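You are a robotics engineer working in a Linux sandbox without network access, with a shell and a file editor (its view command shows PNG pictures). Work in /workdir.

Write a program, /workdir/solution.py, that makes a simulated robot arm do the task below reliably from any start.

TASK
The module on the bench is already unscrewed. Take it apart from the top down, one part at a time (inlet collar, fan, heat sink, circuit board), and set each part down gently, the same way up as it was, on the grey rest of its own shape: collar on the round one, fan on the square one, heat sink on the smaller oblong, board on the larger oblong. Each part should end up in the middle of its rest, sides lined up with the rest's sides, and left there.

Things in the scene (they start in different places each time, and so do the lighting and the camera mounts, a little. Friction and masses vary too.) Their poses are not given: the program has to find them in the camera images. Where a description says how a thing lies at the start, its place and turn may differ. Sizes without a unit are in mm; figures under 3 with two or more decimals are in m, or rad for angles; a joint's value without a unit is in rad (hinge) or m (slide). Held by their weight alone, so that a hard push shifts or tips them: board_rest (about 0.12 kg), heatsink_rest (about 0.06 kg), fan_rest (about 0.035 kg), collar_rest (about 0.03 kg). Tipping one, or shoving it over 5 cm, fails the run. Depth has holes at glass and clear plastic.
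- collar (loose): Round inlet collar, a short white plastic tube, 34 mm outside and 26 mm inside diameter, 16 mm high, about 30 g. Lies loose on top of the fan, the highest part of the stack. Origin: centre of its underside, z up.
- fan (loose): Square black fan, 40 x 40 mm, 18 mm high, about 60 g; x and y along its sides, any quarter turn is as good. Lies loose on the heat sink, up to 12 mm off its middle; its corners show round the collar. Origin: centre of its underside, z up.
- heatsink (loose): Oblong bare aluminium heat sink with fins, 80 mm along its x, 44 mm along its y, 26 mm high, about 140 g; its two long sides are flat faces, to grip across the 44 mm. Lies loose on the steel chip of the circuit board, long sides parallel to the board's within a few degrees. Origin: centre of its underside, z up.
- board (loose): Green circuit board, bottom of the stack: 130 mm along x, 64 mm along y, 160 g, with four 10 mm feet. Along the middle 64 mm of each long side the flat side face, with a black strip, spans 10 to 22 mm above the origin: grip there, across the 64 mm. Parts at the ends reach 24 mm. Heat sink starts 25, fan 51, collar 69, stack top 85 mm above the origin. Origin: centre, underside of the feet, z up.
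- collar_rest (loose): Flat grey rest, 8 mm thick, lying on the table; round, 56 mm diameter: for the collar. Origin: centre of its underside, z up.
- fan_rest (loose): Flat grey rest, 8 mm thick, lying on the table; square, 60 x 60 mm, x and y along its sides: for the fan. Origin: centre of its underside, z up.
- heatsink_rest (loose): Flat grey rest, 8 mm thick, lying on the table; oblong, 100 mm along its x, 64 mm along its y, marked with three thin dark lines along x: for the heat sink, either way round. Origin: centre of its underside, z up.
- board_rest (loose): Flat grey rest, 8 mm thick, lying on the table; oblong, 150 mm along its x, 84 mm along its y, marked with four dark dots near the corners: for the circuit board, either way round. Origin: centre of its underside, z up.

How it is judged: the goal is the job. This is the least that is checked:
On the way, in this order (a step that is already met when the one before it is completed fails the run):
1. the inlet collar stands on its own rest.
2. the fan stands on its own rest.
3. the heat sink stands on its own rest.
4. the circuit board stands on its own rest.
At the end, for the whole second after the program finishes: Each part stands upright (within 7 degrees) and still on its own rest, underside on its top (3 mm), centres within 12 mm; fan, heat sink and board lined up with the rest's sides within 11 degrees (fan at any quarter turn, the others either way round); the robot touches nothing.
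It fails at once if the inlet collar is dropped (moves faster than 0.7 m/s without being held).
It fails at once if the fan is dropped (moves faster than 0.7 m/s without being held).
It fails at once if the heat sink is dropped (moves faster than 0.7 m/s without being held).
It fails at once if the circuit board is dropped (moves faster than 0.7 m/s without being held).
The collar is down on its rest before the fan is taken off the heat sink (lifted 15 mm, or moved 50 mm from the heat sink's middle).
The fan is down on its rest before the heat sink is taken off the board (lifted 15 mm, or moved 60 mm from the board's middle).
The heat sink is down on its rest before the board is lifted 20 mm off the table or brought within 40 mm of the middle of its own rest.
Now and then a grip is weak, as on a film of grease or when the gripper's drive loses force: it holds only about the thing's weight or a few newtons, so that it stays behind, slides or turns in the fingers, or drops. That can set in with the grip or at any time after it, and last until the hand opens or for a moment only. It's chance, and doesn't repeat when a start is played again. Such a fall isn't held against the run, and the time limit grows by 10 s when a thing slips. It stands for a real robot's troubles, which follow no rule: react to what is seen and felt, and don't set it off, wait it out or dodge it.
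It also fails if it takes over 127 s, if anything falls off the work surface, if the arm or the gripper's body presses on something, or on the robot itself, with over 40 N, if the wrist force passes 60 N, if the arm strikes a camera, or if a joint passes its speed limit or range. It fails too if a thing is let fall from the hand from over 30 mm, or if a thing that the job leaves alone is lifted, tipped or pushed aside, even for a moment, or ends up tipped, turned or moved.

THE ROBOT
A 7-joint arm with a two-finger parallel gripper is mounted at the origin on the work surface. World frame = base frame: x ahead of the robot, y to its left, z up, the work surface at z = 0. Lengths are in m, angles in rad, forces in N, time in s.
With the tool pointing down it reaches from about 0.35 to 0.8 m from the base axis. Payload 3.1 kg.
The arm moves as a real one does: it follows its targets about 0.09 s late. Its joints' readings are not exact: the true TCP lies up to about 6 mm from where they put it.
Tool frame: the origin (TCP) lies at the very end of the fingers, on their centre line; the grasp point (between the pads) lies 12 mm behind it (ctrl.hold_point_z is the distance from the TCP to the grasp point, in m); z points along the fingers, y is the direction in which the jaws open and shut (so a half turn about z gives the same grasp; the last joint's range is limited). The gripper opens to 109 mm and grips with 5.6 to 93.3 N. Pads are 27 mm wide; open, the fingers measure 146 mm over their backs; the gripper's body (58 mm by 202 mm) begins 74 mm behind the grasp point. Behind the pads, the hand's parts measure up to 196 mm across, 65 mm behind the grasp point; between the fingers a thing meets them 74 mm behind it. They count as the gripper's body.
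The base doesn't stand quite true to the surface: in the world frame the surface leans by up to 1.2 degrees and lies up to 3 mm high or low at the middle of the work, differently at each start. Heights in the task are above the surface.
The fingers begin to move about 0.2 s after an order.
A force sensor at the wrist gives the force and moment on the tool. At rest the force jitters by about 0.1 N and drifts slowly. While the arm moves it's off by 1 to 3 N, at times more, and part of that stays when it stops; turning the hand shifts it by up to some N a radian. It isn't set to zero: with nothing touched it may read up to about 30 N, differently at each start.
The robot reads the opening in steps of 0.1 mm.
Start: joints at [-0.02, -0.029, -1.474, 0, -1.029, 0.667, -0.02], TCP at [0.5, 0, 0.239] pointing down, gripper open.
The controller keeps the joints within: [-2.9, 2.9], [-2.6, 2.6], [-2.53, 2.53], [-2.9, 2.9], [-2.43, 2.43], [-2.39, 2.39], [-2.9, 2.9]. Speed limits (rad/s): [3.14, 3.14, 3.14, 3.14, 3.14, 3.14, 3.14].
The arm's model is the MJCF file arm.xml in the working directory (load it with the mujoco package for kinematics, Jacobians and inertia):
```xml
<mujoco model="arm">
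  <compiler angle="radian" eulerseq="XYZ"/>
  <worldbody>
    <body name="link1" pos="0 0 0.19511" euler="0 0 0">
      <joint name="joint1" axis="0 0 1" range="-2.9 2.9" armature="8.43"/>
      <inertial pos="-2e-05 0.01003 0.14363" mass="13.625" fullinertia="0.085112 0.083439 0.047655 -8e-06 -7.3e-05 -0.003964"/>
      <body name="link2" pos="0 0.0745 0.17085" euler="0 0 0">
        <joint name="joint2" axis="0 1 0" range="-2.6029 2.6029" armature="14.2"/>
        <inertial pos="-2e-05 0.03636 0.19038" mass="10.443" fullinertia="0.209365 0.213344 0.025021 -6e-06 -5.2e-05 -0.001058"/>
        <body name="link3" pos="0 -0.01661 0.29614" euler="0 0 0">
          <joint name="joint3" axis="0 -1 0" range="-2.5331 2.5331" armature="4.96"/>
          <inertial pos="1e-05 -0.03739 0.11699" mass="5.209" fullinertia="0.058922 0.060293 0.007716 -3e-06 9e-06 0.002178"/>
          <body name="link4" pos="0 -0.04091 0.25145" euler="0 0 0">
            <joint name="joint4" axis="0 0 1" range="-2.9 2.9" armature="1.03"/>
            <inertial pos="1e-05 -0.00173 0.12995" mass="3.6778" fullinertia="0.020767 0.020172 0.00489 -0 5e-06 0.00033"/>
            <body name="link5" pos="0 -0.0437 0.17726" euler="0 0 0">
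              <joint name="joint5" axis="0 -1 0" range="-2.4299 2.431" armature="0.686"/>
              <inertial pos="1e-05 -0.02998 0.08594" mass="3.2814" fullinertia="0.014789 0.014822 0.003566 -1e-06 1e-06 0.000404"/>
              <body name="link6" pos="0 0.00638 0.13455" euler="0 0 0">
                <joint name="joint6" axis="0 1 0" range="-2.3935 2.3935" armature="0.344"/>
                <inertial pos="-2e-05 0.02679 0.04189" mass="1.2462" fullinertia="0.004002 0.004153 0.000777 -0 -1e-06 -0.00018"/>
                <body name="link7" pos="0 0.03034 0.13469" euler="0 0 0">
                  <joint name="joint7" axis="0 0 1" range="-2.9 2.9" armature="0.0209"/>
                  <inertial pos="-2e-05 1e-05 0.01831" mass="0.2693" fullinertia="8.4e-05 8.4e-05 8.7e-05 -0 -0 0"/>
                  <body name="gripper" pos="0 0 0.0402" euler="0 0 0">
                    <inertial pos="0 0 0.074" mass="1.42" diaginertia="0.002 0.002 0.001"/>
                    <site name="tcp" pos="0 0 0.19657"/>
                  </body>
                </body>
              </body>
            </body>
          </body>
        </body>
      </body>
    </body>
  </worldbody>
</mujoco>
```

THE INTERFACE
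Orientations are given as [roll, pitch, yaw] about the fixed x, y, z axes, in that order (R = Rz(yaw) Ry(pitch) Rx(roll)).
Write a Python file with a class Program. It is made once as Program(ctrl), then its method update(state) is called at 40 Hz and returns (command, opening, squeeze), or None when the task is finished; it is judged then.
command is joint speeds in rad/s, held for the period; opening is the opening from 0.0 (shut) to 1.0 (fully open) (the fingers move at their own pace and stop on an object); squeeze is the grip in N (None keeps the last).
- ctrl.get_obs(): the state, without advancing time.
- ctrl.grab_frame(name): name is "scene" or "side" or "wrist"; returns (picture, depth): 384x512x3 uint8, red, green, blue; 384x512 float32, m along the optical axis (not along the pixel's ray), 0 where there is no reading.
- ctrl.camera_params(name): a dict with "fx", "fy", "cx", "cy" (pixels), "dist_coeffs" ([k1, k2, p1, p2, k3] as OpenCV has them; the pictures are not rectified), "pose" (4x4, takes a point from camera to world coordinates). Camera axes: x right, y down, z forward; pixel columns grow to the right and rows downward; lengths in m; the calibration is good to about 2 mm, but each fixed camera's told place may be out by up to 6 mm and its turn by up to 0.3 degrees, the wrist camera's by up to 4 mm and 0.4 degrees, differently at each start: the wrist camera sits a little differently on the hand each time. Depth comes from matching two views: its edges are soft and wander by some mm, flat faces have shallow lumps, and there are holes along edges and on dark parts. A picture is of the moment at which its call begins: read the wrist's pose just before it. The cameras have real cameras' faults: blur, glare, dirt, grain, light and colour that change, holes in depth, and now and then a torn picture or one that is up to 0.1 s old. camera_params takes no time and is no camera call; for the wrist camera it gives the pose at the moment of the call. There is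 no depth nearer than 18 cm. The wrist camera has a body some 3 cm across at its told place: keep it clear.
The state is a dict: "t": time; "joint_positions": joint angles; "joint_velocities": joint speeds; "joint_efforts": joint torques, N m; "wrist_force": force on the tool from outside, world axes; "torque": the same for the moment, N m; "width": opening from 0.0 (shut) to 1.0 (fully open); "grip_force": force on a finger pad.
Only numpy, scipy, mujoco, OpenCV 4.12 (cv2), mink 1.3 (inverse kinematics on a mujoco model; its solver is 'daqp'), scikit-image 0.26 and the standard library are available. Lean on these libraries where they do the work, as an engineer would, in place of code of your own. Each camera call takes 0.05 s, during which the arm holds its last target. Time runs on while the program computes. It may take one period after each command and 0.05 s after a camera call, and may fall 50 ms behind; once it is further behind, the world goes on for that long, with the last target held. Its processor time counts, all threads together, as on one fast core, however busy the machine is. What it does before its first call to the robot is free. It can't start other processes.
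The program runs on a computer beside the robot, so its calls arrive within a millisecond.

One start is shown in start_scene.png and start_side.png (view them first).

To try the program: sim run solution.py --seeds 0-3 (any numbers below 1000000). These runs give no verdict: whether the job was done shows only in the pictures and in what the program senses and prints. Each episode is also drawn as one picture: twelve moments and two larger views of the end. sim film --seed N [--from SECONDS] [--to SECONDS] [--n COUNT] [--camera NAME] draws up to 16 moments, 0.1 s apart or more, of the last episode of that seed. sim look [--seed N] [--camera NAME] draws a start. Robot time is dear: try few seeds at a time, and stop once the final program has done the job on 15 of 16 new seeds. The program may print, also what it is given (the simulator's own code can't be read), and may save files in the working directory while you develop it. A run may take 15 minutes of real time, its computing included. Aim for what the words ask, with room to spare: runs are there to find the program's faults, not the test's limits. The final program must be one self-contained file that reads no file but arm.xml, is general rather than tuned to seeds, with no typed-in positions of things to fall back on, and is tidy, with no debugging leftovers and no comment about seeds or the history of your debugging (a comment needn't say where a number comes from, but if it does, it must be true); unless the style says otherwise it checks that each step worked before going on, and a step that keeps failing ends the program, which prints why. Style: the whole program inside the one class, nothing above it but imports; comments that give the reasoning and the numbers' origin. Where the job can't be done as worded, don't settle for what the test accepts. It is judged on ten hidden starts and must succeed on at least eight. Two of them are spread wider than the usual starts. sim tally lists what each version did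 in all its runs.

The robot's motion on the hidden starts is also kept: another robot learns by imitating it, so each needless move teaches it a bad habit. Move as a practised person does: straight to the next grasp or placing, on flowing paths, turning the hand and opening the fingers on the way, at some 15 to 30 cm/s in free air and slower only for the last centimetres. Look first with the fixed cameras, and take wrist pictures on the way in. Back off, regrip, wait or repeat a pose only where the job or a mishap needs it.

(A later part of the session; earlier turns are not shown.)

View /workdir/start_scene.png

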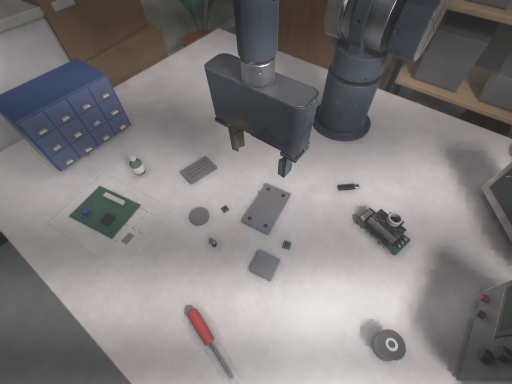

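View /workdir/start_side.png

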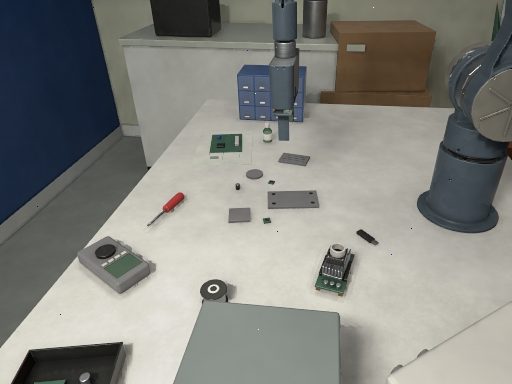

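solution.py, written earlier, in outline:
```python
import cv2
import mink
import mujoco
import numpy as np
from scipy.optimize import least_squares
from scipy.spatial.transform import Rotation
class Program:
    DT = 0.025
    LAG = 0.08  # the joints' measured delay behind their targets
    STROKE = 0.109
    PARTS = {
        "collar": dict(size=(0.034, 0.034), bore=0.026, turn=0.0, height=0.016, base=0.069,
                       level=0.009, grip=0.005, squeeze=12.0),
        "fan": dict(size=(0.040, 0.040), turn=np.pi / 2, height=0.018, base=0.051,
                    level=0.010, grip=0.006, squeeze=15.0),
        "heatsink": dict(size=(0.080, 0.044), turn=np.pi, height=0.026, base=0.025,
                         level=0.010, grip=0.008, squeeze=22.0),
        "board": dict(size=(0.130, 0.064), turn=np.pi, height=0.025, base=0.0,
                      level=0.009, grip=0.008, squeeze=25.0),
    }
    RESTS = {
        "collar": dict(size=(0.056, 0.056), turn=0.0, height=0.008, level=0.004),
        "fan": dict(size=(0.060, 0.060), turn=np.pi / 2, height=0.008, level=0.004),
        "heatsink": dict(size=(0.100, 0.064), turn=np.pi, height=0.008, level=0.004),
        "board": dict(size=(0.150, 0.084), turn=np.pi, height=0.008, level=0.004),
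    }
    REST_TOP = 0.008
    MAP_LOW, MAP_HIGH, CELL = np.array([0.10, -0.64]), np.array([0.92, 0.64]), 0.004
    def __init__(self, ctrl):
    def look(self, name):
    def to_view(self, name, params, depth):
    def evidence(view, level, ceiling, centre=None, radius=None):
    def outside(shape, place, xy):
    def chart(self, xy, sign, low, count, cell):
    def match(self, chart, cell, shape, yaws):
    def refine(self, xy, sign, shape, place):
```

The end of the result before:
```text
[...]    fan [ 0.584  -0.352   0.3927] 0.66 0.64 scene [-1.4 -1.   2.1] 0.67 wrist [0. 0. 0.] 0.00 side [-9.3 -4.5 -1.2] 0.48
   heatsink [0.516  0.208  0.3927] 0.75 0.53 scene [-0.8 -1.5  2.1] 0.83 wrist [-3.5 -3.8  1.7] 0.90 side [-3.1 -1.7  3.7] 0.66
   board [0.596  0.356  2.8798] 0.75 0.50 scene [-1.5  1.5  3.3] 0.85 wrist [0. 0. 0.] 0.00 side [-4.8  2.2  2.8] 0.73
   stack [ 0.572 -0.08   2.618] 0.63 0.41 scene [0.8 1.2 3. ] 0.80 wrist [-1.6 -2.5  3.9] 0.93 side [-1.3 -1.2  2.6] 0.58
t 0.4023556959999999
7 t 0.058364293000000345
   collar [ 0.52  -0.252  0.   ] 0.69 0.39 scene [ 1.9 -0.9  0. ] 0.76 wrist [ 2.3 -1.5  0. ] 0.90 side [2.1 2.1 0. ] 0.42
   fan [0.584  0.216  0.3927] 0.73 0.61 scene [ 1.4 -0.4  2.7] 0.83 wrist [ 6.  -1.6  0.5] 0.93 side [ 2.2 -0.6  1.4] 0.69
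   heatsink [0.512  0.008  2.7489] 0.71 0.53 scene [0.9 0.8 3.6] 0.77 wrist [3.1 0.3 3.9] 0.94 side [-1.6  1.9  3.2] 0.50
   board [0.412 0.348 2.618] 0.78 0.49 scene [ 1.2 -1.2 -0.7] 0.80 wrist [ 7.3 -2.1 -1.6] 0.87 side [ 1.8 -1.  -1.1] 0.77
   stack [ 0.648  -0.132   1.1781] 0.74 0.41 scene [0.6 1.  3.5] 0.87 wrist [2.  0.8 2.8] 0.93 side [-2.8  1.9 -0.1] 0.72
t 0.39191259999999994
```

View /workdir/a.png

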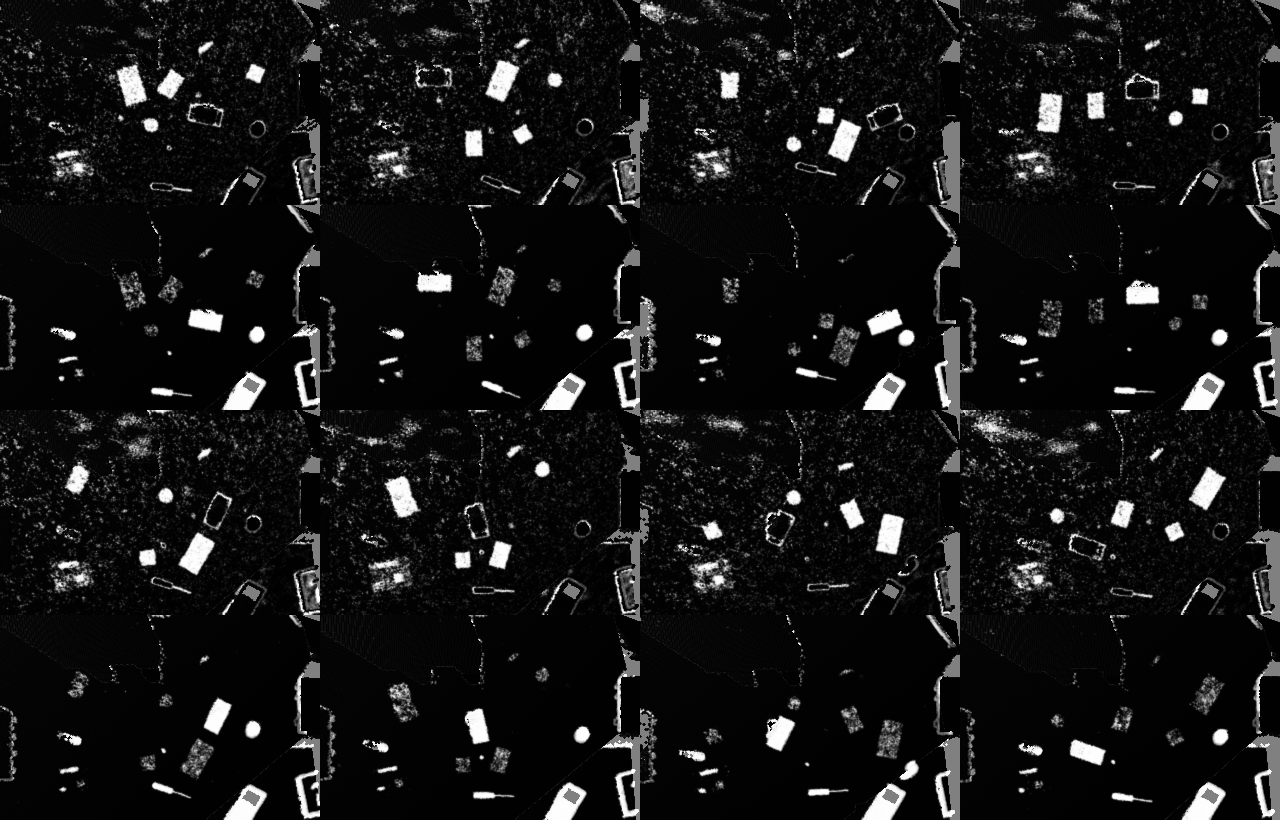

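```bash
cd /workdir; cat > t2.py <<'E'
import pickle,cv2,numpy as np,mujoco
from scipy.optimize import minimize
np.set_printoptions(precision=2,suppress=True)
m=mujoco.MjModel.from_xml_path('arm.xml');D=mujoco.MjData(m)
F=[]
for k in range(8):
    d=pickle.load(open(f'data/p{k}.pkl','rb'))
    a,b=d['scene'][0][2],d['scene'][1][2];s=np.s_[200:300,150:350];ok=(a[s]>0)&(b[s]>0)
    a2,b2=d['side'][0][2],d['side'][1][2];ok2=(a2[s]>0)&(b2[s]>0)
    print('frame diff',np.median(abs(a-b)[s][ok])*1.48/1.41*1000,np.median(abs(a2-b2)[s][ok2])*1.48/1.41*1000)
    D.qpos[:]=d['st']['joint_positions'];mujoco.mj_kinematics(m,D)
    T=np.eye(4);T[:3,:3]=D.site_xmat[0].reshape(3,3);T[:3,3]=D.site_xpos[0]
    p,im,dep=d['wrist'][0]
    F.append((np.linalg.inv(p['pose'])@T,p,im))
def outline(h,c,g,t):
    segs=[((-h,8,0),(-h,0,0)),((-h,0,0),(-h+c,0,0)),((-h+c,0,0),(-h+c,0,-16)),((h-c-7,7*g,0),(h-c,0,0)),((h-c,0,0),(h,0,0)),((h,0,0),(h,0,-16))]
    return np.array(segs,float)
def proj(Xi,p,P):
    K=np.array([[p['fx'],0,p['cx']],[0,p['fy'],p['cy']],[0,0,1]])
    return cv2.projectPoints(P.reshape(-1,3),cv2.Rodrigues(Xi[:3,:3])[0],Xi[:3,3],K,p['dist_coeffs'])[0].reshape(P.shape[:-1]+(2,))
def pts(par,Xi,p):
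    o=outline(*par);P=[];N=[]
    for s in(-1,1):
        q=(o+[0,54.5,0])*[1,s,1]/1000
        for a,b in q:
            n=max(2,int(np.linalg.norm(b-a)*1000/1.2));u=proj(Xi,p,np.array([a,b]));t=u[1]-u[0];t/=np.linalg.norm(t)
            P+=list(a+(b-a)*((np.arange(n)+.5)/n)[:,None]);N+=[s*np.array([t[1],-t[0]])]*n
    return np.array(P),np.array(N)
def grad(im):
    g=cv2.GaussianBlur(np.log(im.mean(2,dtype=np.float32)+8),(0,0),1.0)
    return np.dstack([cv2.Sobel(g,-1,1,0),cv2.Sobel(g,-1,0,1)])/8
from scipy.ndimage import map_coordinates as mc
def sc(G,P,N,Xi,p,sh):
    u=proj(Xi,p,P[None]+sh[:,None]/1000)
    v=sum(mc(G[...,i],[u[...,1],u[...,0]],order=1)*N[:,i] for i in(0,1))
    return np.tanh(v/.25).mean(1)
Gs=[grad(f[2]) for f in F]
par=[12,2,.7,0]
grid=np.mgrid[-6:8.1:1,-6:6.1:1,-6:6.1:1.].reshape(3,-1).T
S=[]
for (Xi,p,im),G in zip(F,Gs):
    P,N=pts(par,Xi,p);s=sc(G,P,N,Xi,p,grid);S.append(grid[s.argmax()])
for it in range(3):
    for i,((Xi,p,im),G) in enumerate(zip(F,Gs)):
        P,N=pts(par,Xi,p);r=minimize(lambda x:-sc(G,P,N,Xi,p,x[None])[0],S[i],method='Powell');S[i]=r.x
        if it==2:print(r.x,r.fun)
    par=minimize(lambda q:-sum(sc(G,*pts(q,Xi,p),Xi,p,s[None])[0] for (Xi,p,im),G,s in zip(F,Gs,S)),par,method='Nelder-Mead').x;print(par)
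print(np.mean(S,0),np.std(S,0))
rows=[]
for (Xi,p,im),s in zip(F,S):
    g=im[200:310,110:440,::-1].astype(float);g=np.uint8(np.clip(g/np.percentile(g,90),0,1)**.6*255)
    g=cv2.resize(g,None,fx=3,fy=3,interpolation=cv2.INTER_CUBIC)
    for u in proj(Xi,p,pts(par,Xi,p)[0]+s/1000): cv2.circle(g,tuple(np.int32((u-[110,200]+.5)*3)),1,(0,0,255),-1)
    rows.append(g)
cv2.imwrite('a.png',np.hstack([np.vstack(rows[:2]),np.vstack(rows[2:4])]))
E
python t2.py
```

View /workdir/a.png

```text
frame diff 1.8035877 2.179971
frame diff 1.7683016 2.1835372
frame diff 1.7861322 2.1579487
frame diff 1.6440814 2.137678
frame diff 1.7594174 2.1856956
frame diff 1.6458017 2.0684826
frame diff 1.7331719 2.1599505
frame diff 1.7227553 2.2355275
[12.19  2.8   0.78 -0.  ]
[12.25  3.09  0.78 -0.  ]
[ 3.27 -1.18 -2.28] -0.6136584045924236
[ 0.74 -0.12 -2.34] -0.6163362758931932
[ 0.61 -0.03  2.82] -0.860543478562504
[ 3.3   2.75 -1.05] -0.7703590358300272
[ 4.33 -0.66  0.23] -0.813363153336238
[ 1.32  0.93 -1.78] -0.8198277946179097
[ 0.97 -1.45 -4.28] -0.6981729052541722
[-1.64 -0.64  0.91] -0.6825366547234993
[12.28  3.29  0.78 -0.  ]
[ 1.61 -0.05 -0.97] [1.8  1.26 2.08]
```

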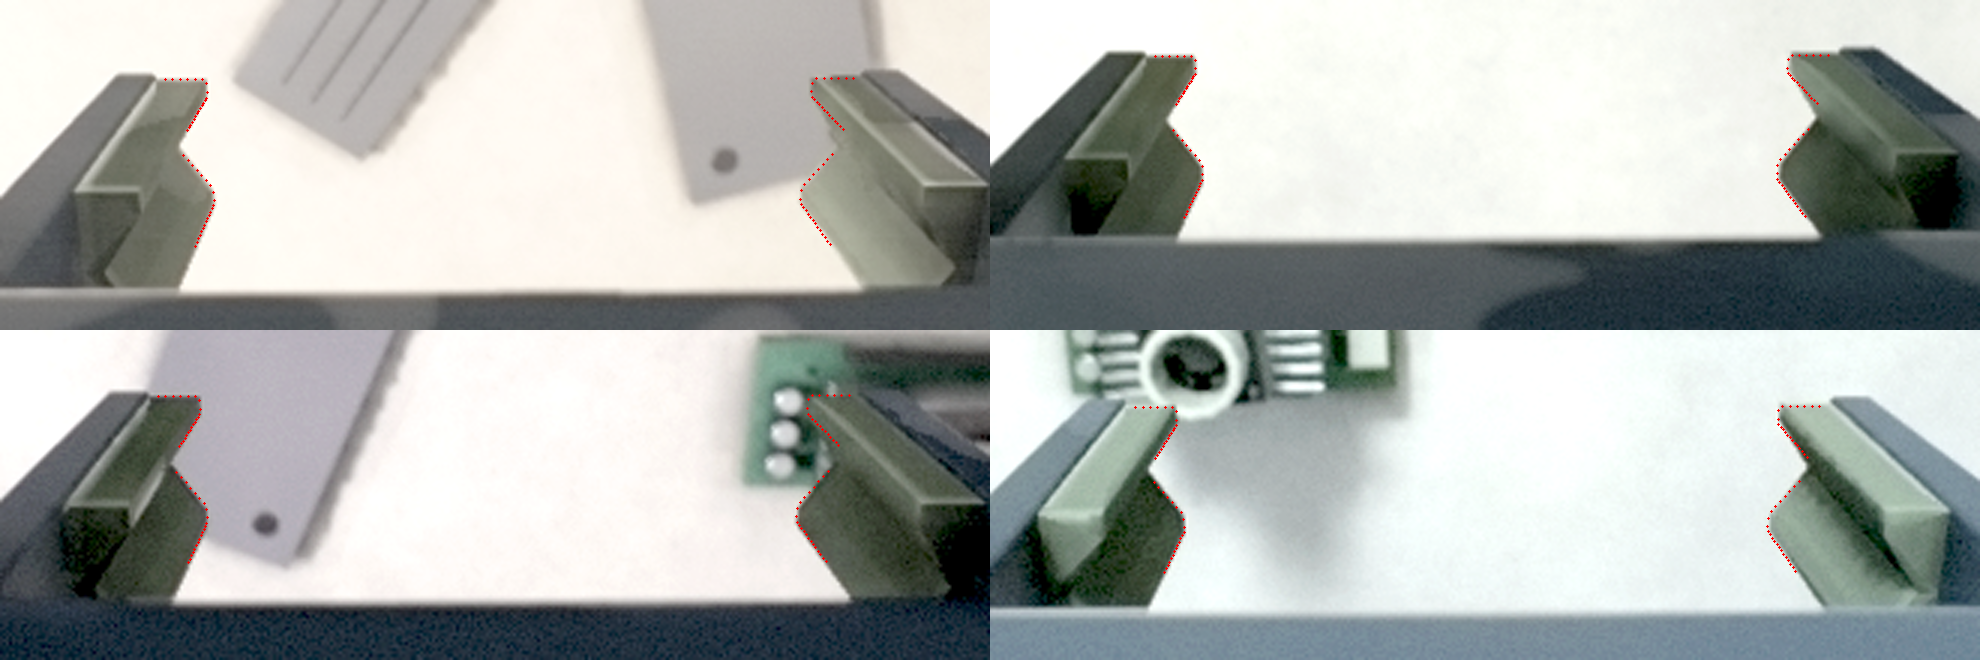

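```bash
cd /workdir; cat > solution.py <<'E'
import cv2
import mink
import mujoco
import numpy as np
from scipy import ndimage
from scipy.optimize import least_squares
from scipy.spatial.transform import Rotation


class Program:
    """Takes the module apart from the top down and sets each part on its rest.

    All planning is in the bench frame: the base frame tilted so that the work
    surface is z = 0. A hand pose is (x, y, z, yaw), fingers square to the
    surface; the place of a thing is (x, y, yaw). The job is a generator that
    yields once per control period. Motion is a sum of smooth strokes that
    overlap in time, so corners are rounded and a correction from a wrist
    picture blends into the move that is under way.
    """

    class Failure(Exception):
        """The job cannot go on; the message says why."""

    DT = 0.025
    LAG = 0.08  # measured delay of the joints behind their targets
    FULL_OPEN = 0.109
    SPEED, LIFT_SPEED, TURN_SPEED = 0.27, 0.17, 1.4
    CLEARANCE = 0.020  # above whatever the hand or its load passes over
    LOOK_HEIGHT = 0.055  # fingertips above a part: it shows clear of the fingers and has depth
    TRIES = 5

    # Sizes and heights are the task's. base: height of the underside in the stack.
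    # turn: the turn that leaves the shape unchanged (0 if it is round).
    # level: height above the underside at which the outline is taken.
    # grip: fingertip height above the underside, clear of what lies below.
    # squeeze: fifteen times the weight or more.
    PARTS = {
        "collar": dict(size=(0.034, 0.034), turn=0.0, height=0.016, base=0.069,
                       level=0.009, grip=0.005, squeeze=12.0, bore=0.026),
        "fan": dict(size=(0.040, 0.040), turn=np.pi / 2, height=0.018, base=0.051,
                    level=0.010, grip=0.006, squeeze=15.0),
        "heatsink": dict(size=(0.080, 0.044), turn=np.pi, height=0.026, base=0.025,
                         level=0.010, grip=0.008, squeeze=22.0),
        "board": dict(size=(0.130, 0.064), turn=np.pi, height=0.025, base=0.0,
                      level=0.009, grip=0.008, squeeze=25.0),
    }
    REST_TOP = 0.008
    # Searched for in this order: a small outline also fits a corner of a larger rest.
    RESTS = {
        "board": dict(size=(0.150, 0.084), turn=np.pi),
        "heatsink": dict(size=(0.100, 0.064), turn=np.pi),
        "collar": dict(size=(0.056, 0.056), turn=0.0),
        "fan": dict(size=(0.060, 0.060), turn=np.pi / 2),
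    }
    REST_BAND = (0.004, 0.014)  # heights that count as the top of a rest
    STACK_BAND = (0.009, 0.095)  # heights that count as part of the stack

    # The map of the bench covers the arm's reach with a margin.
    MAP_LOW, MAP_COUNT, CELL = np.array([0.10, -0.64]), np.array([205, 320]), 0.004

    # Outline of an open pad as the wrist camera sees it, fitted to wrist pictures:
    # segments in mm in the tool frame, y counted outward from the pad's face.
    PAD_OUTLINE = (((-12.3, 8, 0), (-12.3, 0, 0)), ((-12.3, 0, 0), (-9, 0, 0)), ((-9, 0, 0), (-9, 0, -16)),
                   ((2, 5.5, 0), (9, 0, 0)), ((9, 0, 0), (12.3, 0, 0)), ((12.3, 0, 0), (12.3, 0, -16)))

    def __init__(self, ctrl):
        cv2.setNumThreads(1)
        self.ctrl = ctrl
        self.model = mujoco.MjModel.from_xml_path("arm.xml")
        self.reference = mink.Configuration(self.model)
        self.measured = mink.Configuration(self.model)
        self.hand_task = mink.FrameTask("tcp", "site", position_cost=1.0, orientation_cost=0.5)
        self.posture_task = mink.PostureTask(self.model, cost=0.01, gain=0.03)
        # Two thirds of the joints' speed limit, and 0.03 rad inside their ranges.
        self.limits = [mink.ConfigurationLimit(self.model, min_distance_from_limits=0.03),
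                       mink.VelocityLimit(self.model, {f"joint{i}": 2.1 for i in range(1, 8)})]
        self.history = []  # recent (time, reference joints)
        self.pose = None  # the commanded hand pose
        self.plan = np.zeros((0, 4))  # its steps for the coming periods
        self.lean = np.zeros(3)  # the hand's tilt from the surface's normal, as a rotation vector
        self.opening, self.squeeze = self.FULL_OPEN, 12.0

        self.rays = {}
        self.bench = np.eye(4)  # bench frame to base frame
        self.mount = np.eye(4)  # the wrist camera's true frame to its told one
        self.ground = 0.0  # height of the surface where the wrist camera last measured it
        self.parts = {}  # name: place
        self.bases = {name: part["base"] for name, part in self.PARTS.items()}
        self.surveyed = {}  # rests and stack as the scene camera places them
        self.sightings = []  # (surveyed position, wrist camera's place minus surveyed place, name)
        self.clutter = np.zeros((3, 0))  # points (x, y, height) on things that stay put
        self.state = None
        self.script = self.job()

    def update(self, state):
        self.state = state
        try:
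            next(self.script)
        except StopIteration:
            return None
        except self.Failure as failure:
            print(f"Stopped: {failure}.")
            return None
        return self.joint_speeds(), self.opening / self.FULL_OPEN, self.squeeze

    # ------------------------------------------------------------------ the job

    def job(self):
        self.survey()
        for name in self.PARTS:
            yield from self.transfer(name)
        yield from self.finish_plan()
        print("All four parts stand on their rests.")

    def transfer(self, name):
        """Bring one part to its rest, starting again from where it lies after any mishap."""
        for _ in range(self.TRIES):
            trouble = yield from self.pick(name)
            if not trouble:
                trouble = yield from self.place(name)
            if not trouble:
                trouble = yield from self.check(name)
            if not trouble:
                return
            print(f"{self.state['t']:.1f} s: the {name} {trouble}.")
            yield from self.find_again(name)
        raise self.Failure(f"after {self.TRIES} tries the {name} still {trouble}")

    def pick(self, name):
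        """Fly in over the part, measure it on the way down and grip it. Returns what went wrong, if anything."""
        part = self.PARTS[name]
        width = part["size"][1]
        top = self.bases[name] + part["height"]
        goal = np.r_[self.parts[name][:2], self.ground + self.bases[name] + part["grip"], self.grasp_yaw(name)]
        self.opening = min(width + 0.034, self.FULL_OPEN)
        ticks = self.travel(goal, self.ground + top + self.LOOK_HEIGHT, 0.11)
        # Once the hand only sinks, a picture that comes late still gives the right x and y.
        yield from self.wait(ticks + 3)
        for attempt in range(3):
            view = self.look("wrist")
            seen = self.locate(view, name, self.parts[name], self.bases[name], 0.025)
            # A late picture shows the surface too low, so a jump in its height is checked once.
            ground = view["plane"] @ [*goal[:2], 1]
            if seen is not None and (attempt or abs(ground - self.ground) < 0.003):
                break
            yield from self.halt()
        if seen is None:
            return "was not where it was expected"
        self.parts[name], self.ground = seen, ground
        self.note_surroundings(view, name)
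        if part["turn"]:
            goal[3] += self.wrap(seen[2] - goal[3], part["turn"])
        goal[:3] = *seen[:2], ground + self.bases[name] + part["grip"]
        shift = goal - self.plan_end()
        sideways = self.stroke(shift * [1, 1, 0, 1], 0.08)
        self.add(sideways)
        self.add(self.stroke(shift * [0, 0, 1, 0], 0.11), 0 if len(self.plan) > len(sideways) else len(sideways) // 2)

        # The fingers start 0.2 s after the order, so it is given just before the hand arrives.
        unloaded = self.state["wrist_force"][2]
        while len(self.plan) > 2:
            if self.state["wrist_force"][2] - unloaded > 10:
                self.stop_at_contact()
                return "blocked the fingers"
            yield
        self.opening, self.squeeze = 0.0, part["squeeze"]
        for _ in range(50):
            before = self.gap()
            yield
            if self.state["grip_force"] > 0.6 * self.squeeze and abs(self.gap() - before) < 0.0003:
                break
        if not width - 0.009 < self.gap() < width + 0.005:
            return f"was not gripped (fingers {1000 * self.gap():.0f} mm apart)"
        return None

    def place(self, name):
        """Carry the part to its rest, lower it until it touches and let go."""
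        part = self.PARTS[name]
        held = self.gap()
        rest = self.rest(name)
        seat = self.ground + self.REST_TOP + part["grip"]
        goal = np.r_[rest[:2], seat + 0.008, self.nearest_yaw(rest, part["turn"], self.pose[3])]
        del self.parts[name]
        ticks = self.travel(goal, seat + 0.025, 0.10, load=part)
        # The descent fades into a creep of 15 mm/s, which ends on contact or 6 mm past the seat.
        self.add(self.stroke([0, 0, -0.014, 0], 0.015), len(self.plan) - 10)
        forces = []
        while len(self.plan):
            yield
            if self.gap() < held - 0.006:
                return "slipped out of the fingers"
            forces.append(self.state["wrist_force"][2])
            if len(forces) > ticks and forces[-1] - np.median(forces[-12:-2]) > 4.0:
                self.stop_at_contact()
        self.parts[name], self.bases[name] = np.r_[self.pose[[0, 1, 3]]], self.REST_TOP
        # Only a little opening down here, where the fingers' backs may be near other things.
        self.opening = part["size"][1] + 0.014
        for _ in range(40):
            yield
            if self.gap() > held + 0.003:
                return None
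        raise self.Failure("the fingers do not open")

    def check(self, name):
        """Rise off the part and see, on the way up, that it stands in the middle of its rest."""
        part = self.PARTS[name]
        top = self.ground + self.REST_TOP + part["height"]
        self.add(self.stroke([0, 0, top + self.LOOK_HEIGHT + 0.025 - self.pose[2], 0], self.LIFT_SPEED))
        while self.pose[2] < top:
            yield
        self.opening = min(part["size"][1] + 0.034, self.FULL_OPEN)
        while self.pose[2] < top + self.LOOK_HEIGHT:
            yield
        for _ in range(3):
            view = self.look("wrist")
            seen = self.locate(view, name, self.parts[name], self.REST_TOP, 0.025)
            if seen is not None:
                self.parts[name] = seen
                rest = self.measure_rest(view, name, covered=True)
                rest = self.rest(name) if rest is None else rest
                off = np.hypot(*(seen - rest)[:2])
                skew = abs(self.wrap(seen[2] - rest[2], part["turn"]))
                if off < 0.006 and skew < np.radians(6):
                    print(f"{self.state['t']:.1f} s: the {name} is on its rest, "
                          f"{1000 * off:.1f} mm and {np.degrees(skew):.1f} degrees off.")
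                    self.note_surroundings(view)
                    return None
            yield from self.wait(4)
        if seen is None:
            return "is not standing on its rest"
        return f"stands {1000 * off:.0f} mm and {np.degrees(skew):.0f} degrees off its rest"

    def find_again(self, name):
        """Back off upward with open fingers and find the part wherever it has come to lie."""
        raise self.Failure("lost")
        yield

    # --------------------------------------------------------------- the motion

    def gap(self):
        return self.state["width"] * self.FULL_OPEN

    @staticmethod
    def wrap(angle, turn):
        return (angle + turn / 2) % turn - turn / 2 if turn else 0.0

    @staticmethod
    def yaw_choices(place, turn):
        """Hand yaws that line up with a place and keep the last joint well inside its range."""
        yaws = place[2] + turn * np.arange(-8, 9)
        return yaws[abs(yaws - np.arctan2(place[1], place[0])) < 2.6]

    def nearest_yaw(self, place, turn, yaw):
        if not turn:
            bearing = np.arctan2(place[1], place[0])
            return np.clip(yaw, bearing - 2.6, bearing + 2.6)
        yaws = self.yaw_choices(place, turn)
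        return yaws[np.argmin(abs(yaws - yaw))]

    def grasp_yaw(self, name):
        """The grasp that needs the least turning, to the part and on to its rest."""
        turn, now = self.PARTS[name]["turn"], self.plan_end()[3]
        if not turn:
            return self.nearest_yaw(self.parts[name], turn, now)
        rest = self.rest(name)
        return min(self.yaw_choices(self.parts[name], turn),
                   key=lambda yaw: abs(yaw - now) + abs(self.nearest_yaw(rest, turn, yaw) - yaw))

    def stroke(self, delta, speed):
        """Steps of a straight move: steady speed between smooth ramps of up to 0.4 s."""
        delta = np.asarray(delta, float)
        length = np.linalg.norm(delta[:3])
        ramp = min(0.4, 0.1 + speed, max(np.sqrt(length / 0.6), np.sqrt(abs(delta[3]) / 3.5), 0.1))
        steady = max(length / speed, abs(delta[3]) / self.TURN_SPEED, ramp)
        shape = np.convolve(np.ones(int(np.ceil(steady / self.DT))),
                            np.sin(np.linspace(0, np.pi, round(ramp / self.DT) + 2)[1:-1]))
        return np.outer(shape / shape.sum(), delta)

    def add(self, steps, delay=0):
        self.plan = np.pad(self.plan, ((0, max(0, delay + len(steps) - len(self.plan))), (0, 0)))
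        self.plan[delay:delay + len(steps)] += steps

    def plan_end(self):
        return self.pose + self.plan.sum(axis=0)

    @staticmethod
    def height_after(steps, ticks):
        """Height gained by a series of steps after the given numbers of periods."""
        return np.r_[0, np.cumsum(steps[:, 2])][np.clip(ticks, 0, len(steps))]

    def travel(self, goal, arrival_height, sink_speed, load=None):
        """Plan up, across and down as one sweep, each stroke starting as early as clearance allows.

        The hand is over the goal before it sinks below arrival_height. Returns the periods until then.
        """
        start = self.plan_end()
        across = self.stroke((goal - start) * [1, 1, 0, 1], self.SPEED)
        path = start + np.cumsum(across, axis=0)
        floor = self.lowest_heights(path, load)
        floor[-1] = max(floor[-1], arrival_height)
        cruise = max(start[2], floor.max() + 0.008)
        hover = min(cruise, floor[len(floor) * 3 // 4:].max() + 0.012)
        # The first 2 mm sideways need no clearance.
        floor[:-1][np.linalg.norm(np.cumsum(across, axis=0) * [1, 1, 0, 0.05], axis=1)[:-1] < 0.002] = -1
        if cruise > start[2]:
            self.add(self.stroke([0, 0, cruise - start[2], 0], self.LIFT_SPEED))

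        ticks = np.arange(1, len(across) + 1)
        while np.any(self.pose[2] + self.height_after(self.plan, ticks) < floor):
            ticks += 1
        self.add(across, ticks[0] - 1)
        glide_speed = np.clip((cruise - hover) / (0.5 * len(across) * self.DT), 0.03, self.LIFT_SPEED)
        delay = 0
        for drop, speed in ((hover - cruise, glide_speed), (goal[2] - hover, sink_speed)):
            down = self.stroke([0, 0, drop, 0], speed)
            spare = self.pose[2] + self.height_after(self.plan, ticks) - floor
            while np.any(spare + self.height_after(down, ticks - delay) < -1e-9):
                delay += 1
            if drop < -1e-6:
                self.add(down, delay)
        return ticks[-1]

    def lowest_heights(self, path, load):
        """For each hand pose, the lowest fingertip height that clears everything."""
        things = np.hstack([self.clutter] + [self.part_points(name) for name in self.parts])
        things = things[:, np.all((things[:2].T > path[:, :2].min(0) - 0.13)
                                  & (things[:2].T < path[:, :2].max(0) + 0.13), axis=1)]
        # Half length, half width and height over the fingertips of the fingers, the body and the load.
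        boxes = [(0.014, max(self.opening, self.gap()) / 2 + 0.019, 0.0), (0.029, 0.101, 0.076)]
        if load:
            boxes.append((load["size"][0] / 2, load["size"][1] / 2, -load["grip"]))
        dx, dy = things[0] - path[:, :1], things[1] - path[:, 1:2]
        cos, sin = np.cos(path[:, 3:]), np.sin(path[:, 3:])
        along, across = abs(cos * dx + sin * dy), abs(cos * dy - sin * dx)
        heights = [np.max(things[2] * ((along < x + 0.015) & (across < y + 0.015)), axis=1, initial=self.REST_TOP) - z
                   for x, y, z in boxes]
        return self.ground + np.max(heights, axis=0) + self.CLEARANCE

    def part_points(self, name):
        """Points (x, y, height) that cover the top of a part."""
        part, (x, y, yaw) = self.PARTS[name], self.parts[name]
        u, v = (grid.ravel() for grid in np.meshgrid(*(np.linspace(-s / 2, s / 2, 7) for s in part["size"])))
        return np.array([x + np.cos(yaw) * u - np.sin(yaw) * v, y + np.sin(yaw) * u + np.cos(yaw) * v,
                         np.full(len(u), self.bases[name] + part["height"])])

    @staticmethod
    def wait(ticks):
        for _ in range(ticks):
            yield

    def finish_plan(self):
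        yield from self.wait(len(self.plan) + 4)

    def halt(self):
        """Brake within 0.2 s."""
        self.plan = self.plan[:1] * np.linspace(1, 0, 9)[1:, None]
        yield from self.finish_plan()

    def stop_at_contact(self):
        """Drop the plan and take back what the target has run ahead of the hand."""
        self.plan = np.zeros((0, 4))
        self.pose[2] = max(self.pose[2], self.hand_frame()[2, 3])

    def hand_frame(self):
        """The tool frame in the bench frame, from the joint readings."""
        self.measured.update(self.state["joint_positions"])
        return np.linalg.inv(self.bench) @ self.measured.get_transform_frame_to_world("tcp", "site").as_matrix()

    def joint_speeds(self):
        """Take the plan's next step by inverse kinematics, and trim what the joints have not followed."""
        if len(self.plan):
            self.pose, self.plan = self.pose + self.plan[0], self.plan[1:]
        self.lean *= 0.9
        frame = np.eye(4)
        frame[:3, :3] = (Rotation.from_rotvec(self.lean) * Rotation.from_euler("yz", [np.pi, self.pose[3]])).as_matrix()
        frame[:3, 3] = self.pose[:3]
        self.hand_task.set_target(mink.SE3.from_matrix(self.bench @ frame))
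        now = self.state["t"]
        self.history = self.history[-16:] + [(now, self.reference.q)]
        speeds = mink.solve_ik(self.reference, [self.hand_task, self.posture_task], self.DT, "daqp",
                               damping=1e-8, limits=self.limits)
        self.reference.integrate_inplace(speeds, self.DT)
        times, joints = zip(*self.history)
        due = np.array([np.interp(now - self.LAG, times, track) for track in np.transpose(joints)])
        return speeds + np.clip(2.0 * (due - self.state["joint_positions"]), -0.1, 0.1)

    # ---------------------------------------------------------------- the scene

    def survey(self):
        """From the start pose: find the surface, the rests, the stack and what else stands about."""
        joints = self.state["joint_positions"]
        self.reference.update(joints)
        self.posture_task.set_target(joints)
        shots = {camera: self.shoot(camera, count) for camera, count in (("scene", 4), ("side", 2), ("wrist", 2))}
        self.calibrate_mount(*shots["wrist"][:2])
        planes = {camera: self.to_view(camera, params, depth)["plane"] for camera, (params, _, depth) in shots.items()}
        slope = np.mean(list(planes.values()), axis=0)
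        self.bench[:3, :3] = Rotation.from_rotvec([slope[1], -slope[0], 0]).as_matrix()
        hand = self.hand_frame()[:2, 3]
        self.bench[2, 3] = planes["wrist"] @ [*hand, 1] - slope[:2] @ hand
        views = {camera: self.to_view(camera, params, depth) for camera, (params, _, depth) in shots.items()}

        hand = self.hand_frame()
        self.pose = np.r_[hand[:3, 3], np.arctan2(-hand[0, 1], hand[1, 1])]
        square = Rotation.from_euler("yz", [np.pi, self.pose[3]])
        self.lean = (Rotation.from_matrix(hand[:3, :3]) * square.inv()).as_rotvec()

        cells = self.MAP_LOW[:, None, None] + self.CELL * np.indices(self.MAP_COUNT)
        heights = self.height_map(views.values())
        free = (np.hypot(*cells) > 0.25) & (np.hypot(*cells) < 0.87)
        # The stack is the board's outline with something as tall as the collar near its middle.
        tall = ndimage.maximum_filter(heights, 11)
        board = self.PARTS["board"]
        self.surveyed["stack"] = stack = self.search(views, "module", board, self.STACK_BAND,
                                                     free & (tall > 0.06) & (tall < 0.11))
        on_stack = self.outside(board, stack, cells) < 0.02
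        free &= ~on_stack
        for name, shape in self.RESTS.items():
            self.surveyed[name] = self.search(views, f"{name} rest", shape, self.REST_BAND, free)
            free &= self.outside(shape, self.surveyed[name], cells) > 0.02
        standing = (heights > 0.014) & ~on_stack
        standing[::2], standing[:, ::2] = False, False
        self.clutter = np.vstack([cells[:, standing], heights[standing]])

        self.note_surroundings(views["wrist"])
        offset = self.offset(stack)
        self.parts = {name: stack + offset for name in self.PARTS}
        # The collar may sit 12 mm or more off the middle; the fan lies under it.
        collar = self.locate(views["scene"], "collar", stack, self.bases["collar"], 0.03)
        if collar is not None:
            self.parts["collar"][:2] = self.parts["fan"][:2] = (collar + offset)[:2]

    def search(self, views, label, shape, band, allowed):
        """Find an outline anywhere on the bench; the better camera overrules the poorer."""
        chart = np.zeros(self.MAP_COUNT, np.float32)
        for camera in ("side", "wrist", "scene"):
            charts = views[camera].setdefault("charts", {})
            if band not in charts:
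                charts[band] = self.chart(*self.evidence(views[camera], band), self.MAP_LOW, self.MAP_COUNT, self.CELL)
            values, known = charts[band]
            chart[known] = values[known]
        score, yaw = self.match(chart, self.CELL, shape, np.arange(0, shape["turn"] + 1e-6, np.radians(7.5)))
        best = np.unravel_index(np.argmax(score * allowed), score.shape)
        if (score * allowed)[best] < 0.45:
            raise self.Failure(f"the cameras do not show the {label}")
        place = np.r_[self.MAP_LOW + self.CELL * np.array(best), yaw[best]]
        return self.refine(*self.evidence(views["scene"], band, place, 0.1), shape, place)[0]

    def height_map(self, views):
        """Height of things per map cell. The lowest view counts: stray points differ between cameras."""
        lowest = np.full(self.MAP_COUNT, np.inf)
        for view in views:
            index, keep = self.cell_index(view["points"][:2], self.MAP_LOW, self.MAP_COUNT, self.CELL)
            top = np.full(self.MAP_COUNT.prod(), -1, np.float32)
            np.maximum.at(top, index, view["points"][2, keep])
            top = top.reshape(self.MAP_COUNT)
            known = ndimage.maximum_filter(top, 2) > -1
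            # Widened by 8 mm, about what the cameras disagree by.
            lowest[known] = np.minimum(lowest, ndimage.maximum_filter(top, 5))[known]
        return np.where(np.isfinite(lowest), lowest, 0)

    def offset(self, place):
        """What to add to the scene camera's place of a thing to get the hand's; near sightings count most."""
        if not self.sightings:
            return np.zeros(3)
        spots, offsets, _ = zip(*self.sightings)
        weights = 1 / (np.sum((np.array(spots) - place[:2]) ** 2, axis=1) + 0.04 ** 2)
        return np.average(offsets, axis=0, weights=weights) * [1, 1, 0]

    def rest(self, name):
        """Best estimate of a rest's place."""
        turns = [offset[2] for _, offset, seen in self.sightings if seen == name]
        return self.surveyed[name] + self.offset(self.surveyed[name]) + [0, 0, np.median(turns or [0])]

    def measure_rest(self, view, name, covered=False):
        """The place of a rest in a wrist picture, or None if too little of its outline shows."""
        shape, guess = self.RESTS[name], self.rest(name)
        band = (self.REST_BAND[0], 0.05) if covered else self.REST_BAND
        place, agreement, seen = self.refine(*self.evidence(view, band, guess, np.hypot(*shape["size"]) / 2), shape, guess)
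        return place if agreement > 0.8 and seen > (0.45 if covered else 0.7) else None

    def note_surroundings(self, view, over=None):
        """Use a wrist picture to improve the empty rests' places and, over a part, the part below it."""
        found = {name: self.measure_rest(view, name) for name in self.RESTS
                 if name not in self.parts or self.bases[name] == self.PARTS[name]["base"]}
        if over == "collar" and self.bases[over] == self.PARTS[over]["base"]:
            board = self.PARTS["board"]
            place, agreement, seen = self.refine(*self.evidence(view, self.STACK_BAND, self.parts["board"], 0.075),
                                                 board, self.parts["board"])
            if agreement > 0.7 and seen > 0.5:
                found["stack"] = self.parts["board"] = place
        for name, place in found.items():
            if place is not None:
                self.sightings.append((self.surveyed[name][:2], place - self.surveyed[name], name))
        order = list(self.PARTS)
        if over in order[:-1] and self.bases[over] == self.PARTS[over]["base"]:
            below = order[order.index(over) + 1]
            place = self.locate(view, below, self.parts[below], self.bases[below], 0.02, ceiling=0.095)
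            if place is not None:
                self.parts[below] = place

    def locate(self, view, name, guess, base, reach, ceiling=None):
        """The place of an upright part within reach of a guess, or None."""
        part = self.PARTS[name]
        band = (base + part["level"], ceiling or base + part["height"] + 0.006)
        cell, radius = 0.002, np.hypot(*part["size"]) / 2 + reach
        xy, sign = self.evidence(view, band, guess, radius)
        half = int((radius + 0.01) / cell)
        low = guess[:2] - half * cell
        chart, _ = self.chart(xy, sign, low, np.array([2 * half + 1] * 2), cell)
        # The square fan may lie at any turn; the oblongs' turns are known roughly.
        spread = {0.0: 0, np.pi / 2: 4, np.pi: 2}[part["turn"]]
        score, yaw = self.match(chart, cell, part, guess[2] + np.radians(10) * np.arange(-spread, spread + 1))
        score[np.hypot(*(np.indices(score.shape) - half)) * cell > reach] = -1
        best = np.unravel_index(np.argmax(score), score.shape)
        place, agreement, seen = self.refine(xy, sign, part, np.r_[low + cell * np.array(best), yaw[best]])
        return place if score[best] > 0.3 and agreement > 0.4 and seen > 0.4 else None

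    # -------------------------------------------------------------- the cameras

    def shoot(self, camera, count=1):
        """Parameters, grey picture and depth, averaged over frames: their noise is independent."""
        params = self.ctrl.camera_params(camera)
        pictures, depths = zip(*(self.ctrl.grab_frame(camera) for _ in range(count)))
        grey = np.mean([cv2.cvtColor(picture, cv2.COLOR_RGB2GRAY) for picture in pictures], axis=0, dtype=np.float32)
        return params, grey, sum(depths) / np.maximum(sum(np.float32(depth > 0) for depth in depths), 1)

    def look(self, camera):
        params, _, depth = self.shoot(camera)
        return self.to_view(camera, params, depth)

    @staticmethod
    def lens(params):
        return np.array([[params["fx"], 0, params["cx"]], [0, params["fy"], params["cy"]], [0, 0, 1]]), params["dist_coeffs"]

    def calibrate_mount(self, params, grey):
        """Correct the wrist camera's told place by where the open fingers really appear."""
        to_camera = np.linalg.inv(params["pose"]) @ self.hand_frame()
        turn = cv2.Rodrigues(to_camera[:3, :3])[0]

        def project(points):
            pixels = cv2.projectPoints(points.reshape(-1, 3), turn, to_camera[:3, 3], *self.lens(params))[0]
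            return np.float32(pixels).reshape(*points.shape[:-1], 2)

        points, normals = [], []
        for side in (-1, 1):
            for ends in (np.array(self.PAD_OUTLINE) / 1000 + [0, self.gap() / 2, 0]) * [1, side, 1]:
                du, dv = np.diff(project(ends), axis=0)[0]
                for point in np.linspace(*ends, int(np.hypot(du, dv) / 3) + 3)[1:-1]:
                    points.append(point)
                    normals.append(side * np.array([dv, -du]) / np.hypot(du, dv))
        points, normals = np.array(points), np.array(normals)
        # The pads are darker than the bench, so brightness rises outward across their outline.
        smooth = cv2.GaussianBlur(np.log(grey + 8), (0, 0), 1.0)
        slopes = np.dstack([cv2.Sobel(smooth, -1, 1, 0), cv2.Sobel(smooth, -1, 0, 1)])
        shift = np.zeros(3)
        for step, count in ((0.0012, 4), (0.0004, 2)):
            shifts = shift + step * (np.indices([2 * count + 1] * 3).reshape(3, -1).T - count)
            across = np.sum(cv2.remap(slopes, project(points + shifts[:, None]), None, cv2.INTER_LINEAR) * normals, axis=2)
            scores = np.tanh(across / 2).mean(axis=1)
            shift = shifts[np.argmax(scores)]
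        if scores.max() > 0.3:
            self.mount[:3, 3] = -to_camera[:3, :3] @ shift

    def to_view(self, camera, params, depth):
        """A depth picture as points (x, y, height above the surface as that picture shows it)."""
        if camera not in self.rays:
            pixels = np.float32(np.indices(depth.shape)[::-1].reshape(2, -1).T)
            flat = cv2.undistortPoints(pixels[:, None], *self.lens(params))[:, 0]
            self.rays[camera] = np.vstack([flat.T, np.ones(len(flat), np.float32)])
        pose = np.float32(np.linalg.inv(self.bench) @ params["pose"] @ (self.mount if camera == "wrist" else np.eye(4)))
        depth = depth.ravel()
        points = pose[:3, :3] @ (self.rays[camera] * depth) + pose[:3, 3:]
        points = np.compress((depth > 0) & (points[2] > -0.05) & (points[2] < 0.2), points, axis=1)
        sample = points[:, ::23].astype(float)
        sample = sample[:, (np.hypot(*sample[:2]) < 0.9) & (sample[0] > 0.15) & (abs(sample[1]) < 0.55)]
        design = np.c_[sample[:2].T, np.ones(sample.shape[1])]
        plane = np.array([0, 0, np.percentile(sample[2], 30) if sample.size else 0])
        for band in (0.006, 0.004, 0.004, 0.003, 0.003):
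            near = abs(sample[2] - design @ plane) < band
            plane = np.linalg.lstsq(design[near], sample[2, near], rcond=None)[0]
        points[2] -= np.float32(plane[:2]) @ points[:2] + np.float32(plane[2])
        return dict(points=points, plane=plane, eye=pose[:3, 3] - [0, 0, plane @ [*pose[:2, 3], 1]])

    @staticmethod
    def evidence(view, band, centre=None, radius=None):
        """Where a thing whose top is in a band of heights is (+1) and is not (-1).

        A ray that gets below the band says "not here" at the spot where it
        passes the band's floor, which keeps slanted views free of parallax.
        """
        points, eye = view["points"], np.float32(view["eye"])
        stop = (eye[2] - np.maximum(points[2], band[0])) / (eye[2] - points[2])
        xy, height = eye[:2, None] + (points[:2] - eye[:2, None]) * stop, points[2]
        if centre is not None:
            near = np.all(abs(xy - np.float32(centre[:2, None])) < radius + 0.015, axis=0)
            xy, height = np.compress(near, xy, axis=1), height[near]
        return xy, np.where(height > band[1], -1, np.clip((height - band[0]) / 0.002, -1, 1))

    @staticmethod
    def outside(shape, place, xy):
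        """How far points lie outside a shape's outline (negative inside)."""
        dx, dy = xy[0] - place[0], xy[1] - place[1]
        if not shape["turn"]:
            return np.hypot(dx, dy) - shape["size"][0] / 2
        cos, sin = np.cos(place[2]), np.sin(place[2])
        return np.maximum(abs(cos * dx + sin * dy) - shape["size"][0] / 2, abs(cos * dy - sin * dx) - shape["size"][1] / 2)

    @staticmethod
    def cell_index(xy, low, count, cell):
        index = np.rint((xy - low[:, None]) / cell).astype(int)
        keep = np.all((index >= 0) & (index < count[:, None]), axis=0)
        return (index[0] * count[1] + index[1])[keep], keep

    def chart(self, xy, sign, low, count, cell):
        """Evidence averaged on a grid seen from above, and which cells have any."""
        index, keep = self.cell_index(xy, low, count, cell)
        total, hits = (cv2.GaussianBlur(np.float32(np.bincount(index, weights, count.prod()).reshape(count)), (3, 3), 0.6)
                       for weights in (sign[keep], None))
        return total / (hits + 0.02), hits > 0.05

    def match(self, chart, cell, shape, yaws):
        """Per cell, the best contrast (1 at most) between the shape and a 10 mm rim round it, and its yaw."""
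        half = int((np.hypot(*shape["size"]) / 2 + 0.014) / cell)
        grid = np.mgrid[-half:half + 1, -half:half + 1] * cell
        best, best_yaw = np.full(chart.shape, -1, np.float32), np.zeros(chart.shape)
        for yaw in yaws:
            distance = self.outside(shape, (0, 0, yaw), grid)
            inner = np.clip(0.5 - distance / cell, 0, 1)
            rim = np.clip(0.5 - (distance - 0.010) / cell, 0, 1) - inner
            if "bore" in shape:
                inner *= distance > (shape["bore"] - shape["size"][0]) / 2 - 0.001
            kernel = np.float32(inner / inner.sum() - rim / rim.sum()) / 2
            score = cv2.filter2D(chart, -1, kernel, borderType=cv2.BORDER_CONSTANT)
            best_yaw[score > best] = yaw
            best = np.maximum(best, score)
        return best, best_yaw

    def refine(self, xy, sign, shape, place):
        """Fit an outline to the evidence along it.

        Returns the place, how well the evidence agrees (1 at most) and the share of the outline in view.
        """
        scale = 0.001 * np.array([1, 1, 2 / shape["size"][0]])
        depth = (shape["size"][0] - shape["bore"]) / 2 if "bore" in shape else 0.008
        for _ in range(2):
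            distance = self.outside(shape, place, xy)
            edge = np.flatnonzero((distance > -depth) & (distance < 0.008))
            if len(edge) < 30:
                return place, 0.0, 0.0
            edge = edge[::len(edge) // 2000 + 1]
            spots, signs, start = xy[:, edge], sign[edge], place

            def misfit(step):
                # The last terms hold the place where a half-hidden outline leaves it free.
                return np.r_[np.tanh(self.outside(shape, start + step * scale, spots) / 0.002) + signs, 0.2 * step]

            place = start + scale * least_squares(misfit, np.zeros(3), method="lm", xtol=1e-2, ftol=1e-3,
                                                  x_scale=1.0, max_nfev=40).x
        distance = self.outside(shape, place, spots)
        bearings = np.arctan2(spots[1] - place[1], spots[0] - place[0])[abs(distance) < 0.003]
        seen = np.mean(np.histogram(bearings, 24, (-np.pi, np.pi))[0] > 1)
        return place, -np.mean(np.sign(distance) * signs), seen
E
cat > devtail.py <<'E'


import pickle, os, time
_P = Program
class Rec:
    def __init__(s, c, o): s.c=c; s.o=o; s.last={}
    def camera_params(s,n): s.last[n]=s.c.camera_params(n); return s.last[n]
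    def grab_frame(s,n):
        r=s.c.grab_frame(n); s.o.frames.append((s.o.state['t'],n,s.last[n],r[0],r[1])); return r
    def get_obs(s): return s.c.get_obs()
class Program(_P):
    def __init__(s,c):
        s.frames=[];s.log=[];s.calls=[]
        s.fn='/workdir/logs/%03d.pkl'%len(os.listdir('/workdir/logs'));open(s.fn,'w').close();print(s.fn)
        super().__init__(Rec(c,s))
    def locate(s,view,name,guess,base,*a,**k):
        r=super().locate(view,name,guess,base,*a,**k)
        s.calls.append((len(s.frames)-1,name,np.array(guess),base,a,k,None if r is None else r.copy()));return r
    def update(s,st):
        r=None
        try:
            t=time.process_time(); r=super().update(st); t=time.process_time()-t
            if s.pose is not None: s.log.append(dict(st,pose=s.pose.copy(),hand=s.hand_frame()[:3,3],cpu=t,ref=s.reference.q,op=s.opening,sq=s.squeeze,ground=s.ground))
        finally:
            if r is None or len(s.log)%200==0 or (st['grip_force']>0 and len(s.log)%40==0 and False):
                pickle.dump(dict(frames=s.frames if r is None else [],log=s.log,calls=s.calls,bench=s.bench,mount=s.mount,surveyed=s.surveyed,sightings=s.sightings),open(s.fn,'wb'))
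        return r
E
mkdir -p logs; cat > fake.py <<'E'
import pickle,sys,numpy as np,time
from solution import Program
np.set_printoptions(precision=4,suppress=True,linewidth=200)
class C:
    def __init__(s,d):s.d=d;s.i=0
    def camera_params(s,n):return s.d[n][0][0]
    def grab_frame(s,n):s.i+=1;return s.d[n][s.i%3][1:]
for k in range(8):
    d=pickle.load(open(f'data/p{k}.pkl','rb'));P=Program(C(d));t=time.process_time();P.update(d['st'])
    print(k,time.process_time()-t,P.mount[:3,3],P.bench[2],P.parts['collar'],P.parts['board'],P.clutter.shape,len(P.plan))
    for s in P.sightings:print('    ',s)
E
OMP_NUM_THREADS=1 OPENBLAS_NUM_THREADS=1 python fake.py
```

```text
0 0.460372297 [-0.0012 -0.0037  0.0015] [-0.0021  0.0138  0.9999  0.0051] [0.5681 0.1955 1.3814] [0.5666 0.1819 1.3814] (3, 1476) 73
     (array([ 0.4385, -0.1151]), array([ 0.0056,  0.0011, -0.0112]), 'board')
     (array([0.4359, 0.0417]), array([ 0.0055,  0.0023, -0.016 ]), 'heatsink')
     (array([ 0.5975, -0.0378]), array([0.0063, 0.0017, 0.    ]), 'collar')
1 0.445715082 [-0.     -0.0014  0.0021] [ 0.0215  0.0035  0.9998 -0.0111] [ 0.4136 -0.1827  1.5574] [ 0.4136 -0.1827  1.5574] (3, 1574) 73
     (array([0.4219, 0.0861]), array([0.0025, 0.0004, 0.0052]), 'board')
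     (array([0.4174, 0.2982]), array([0.0034, 0.0007, 0.    ]), 'collar')
     (array([0.6355, 0.169 ]), array([ 0.0019,  0.    , -0.0103]), 'fan')
2 0.45539862500000017 [-0.      0.0001 -0.002 ] [-0.0125 -0.0029  0.9999  0.0109] [0.576  0.3284 1.944 ] [0.5708 0.3372 1.944 ] (3, 1424) 93
     (array([0.5607, 0.1013]), array([0.0038, 0.0003, 0.002 ]), 'fan')
3 0.43487036700000026 [ 0.0028 -0.0034  0.0003] [-0.016  -0.0009  0.9999  0.0097] [0.461  0.0862 1.5979] [0.4591 0.0869 1.5979] (3, 1530) 57
     (array([ 0.5204, -0.0992]), array([-0.0014, -0.0017,  0.003 ]), 'heatsink')
     (array([0.5714, 0.2205]), array([-0.0002, -0.0003,  0.    ]), 'collar')
4 0.43438750699999984 [-0.0008 -0.004  -0.0006] [ 0.0067  0.0144  0.9999 -0.0017] [0.5104 0.2275 2.6986] [0.5068 0.2245 2.6986] (3, 1498) 76
     (array([0.4409, 0.0206]), array([ 0.0037, -0.0041,  0.    ]), 'collar')
5 0.44189122000000003 [ 0.0008 -0.0017  0.0016] [0.0088 0.015  0.9998 0.0003] [ 0.5452 -0.0114  0.2237] [ 0.5443 -0.0099  0.2237] (3, 1528) 46
6 0.4412491799999998 [-0.0012 -0.0022  0.0036] [-0.0112  0.0028  0.9999  0.0098] [ 0.5609 -0.0748  2.6748] [ 0.5698 -0.0799  2.6748] (3, 1447) 58
     (array([0.5149, 0.2068]), array([-0.0014, -0.0011, -0.0132]), 'heatsink')
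     (array([ 0.4494, -0.0281]), array([-0.0033, -0.0004,  0.    ]), 'collar')
7 0.45055910300000024 [-0.0008  0.0018 -0.0004] [0.0007 0.0161 0.9999 0.0018] [ 0.6475 -0.1244  1.2275] [ 0.6487 -0.1299  1.2275] (3, 1493) 72
     (array([0.5126, 0.0087]), array([0.0007, 0.0005, 0.0079]), 'heatsink')
     (array([ 0.5212, -0.2534]), array([-0.0005,  0.0016,  0.    ]), 'collar')
     (array([0.5854, 0.2153]), array([ 0.0028, -0.0001, -0.0134]), 'fan')
```

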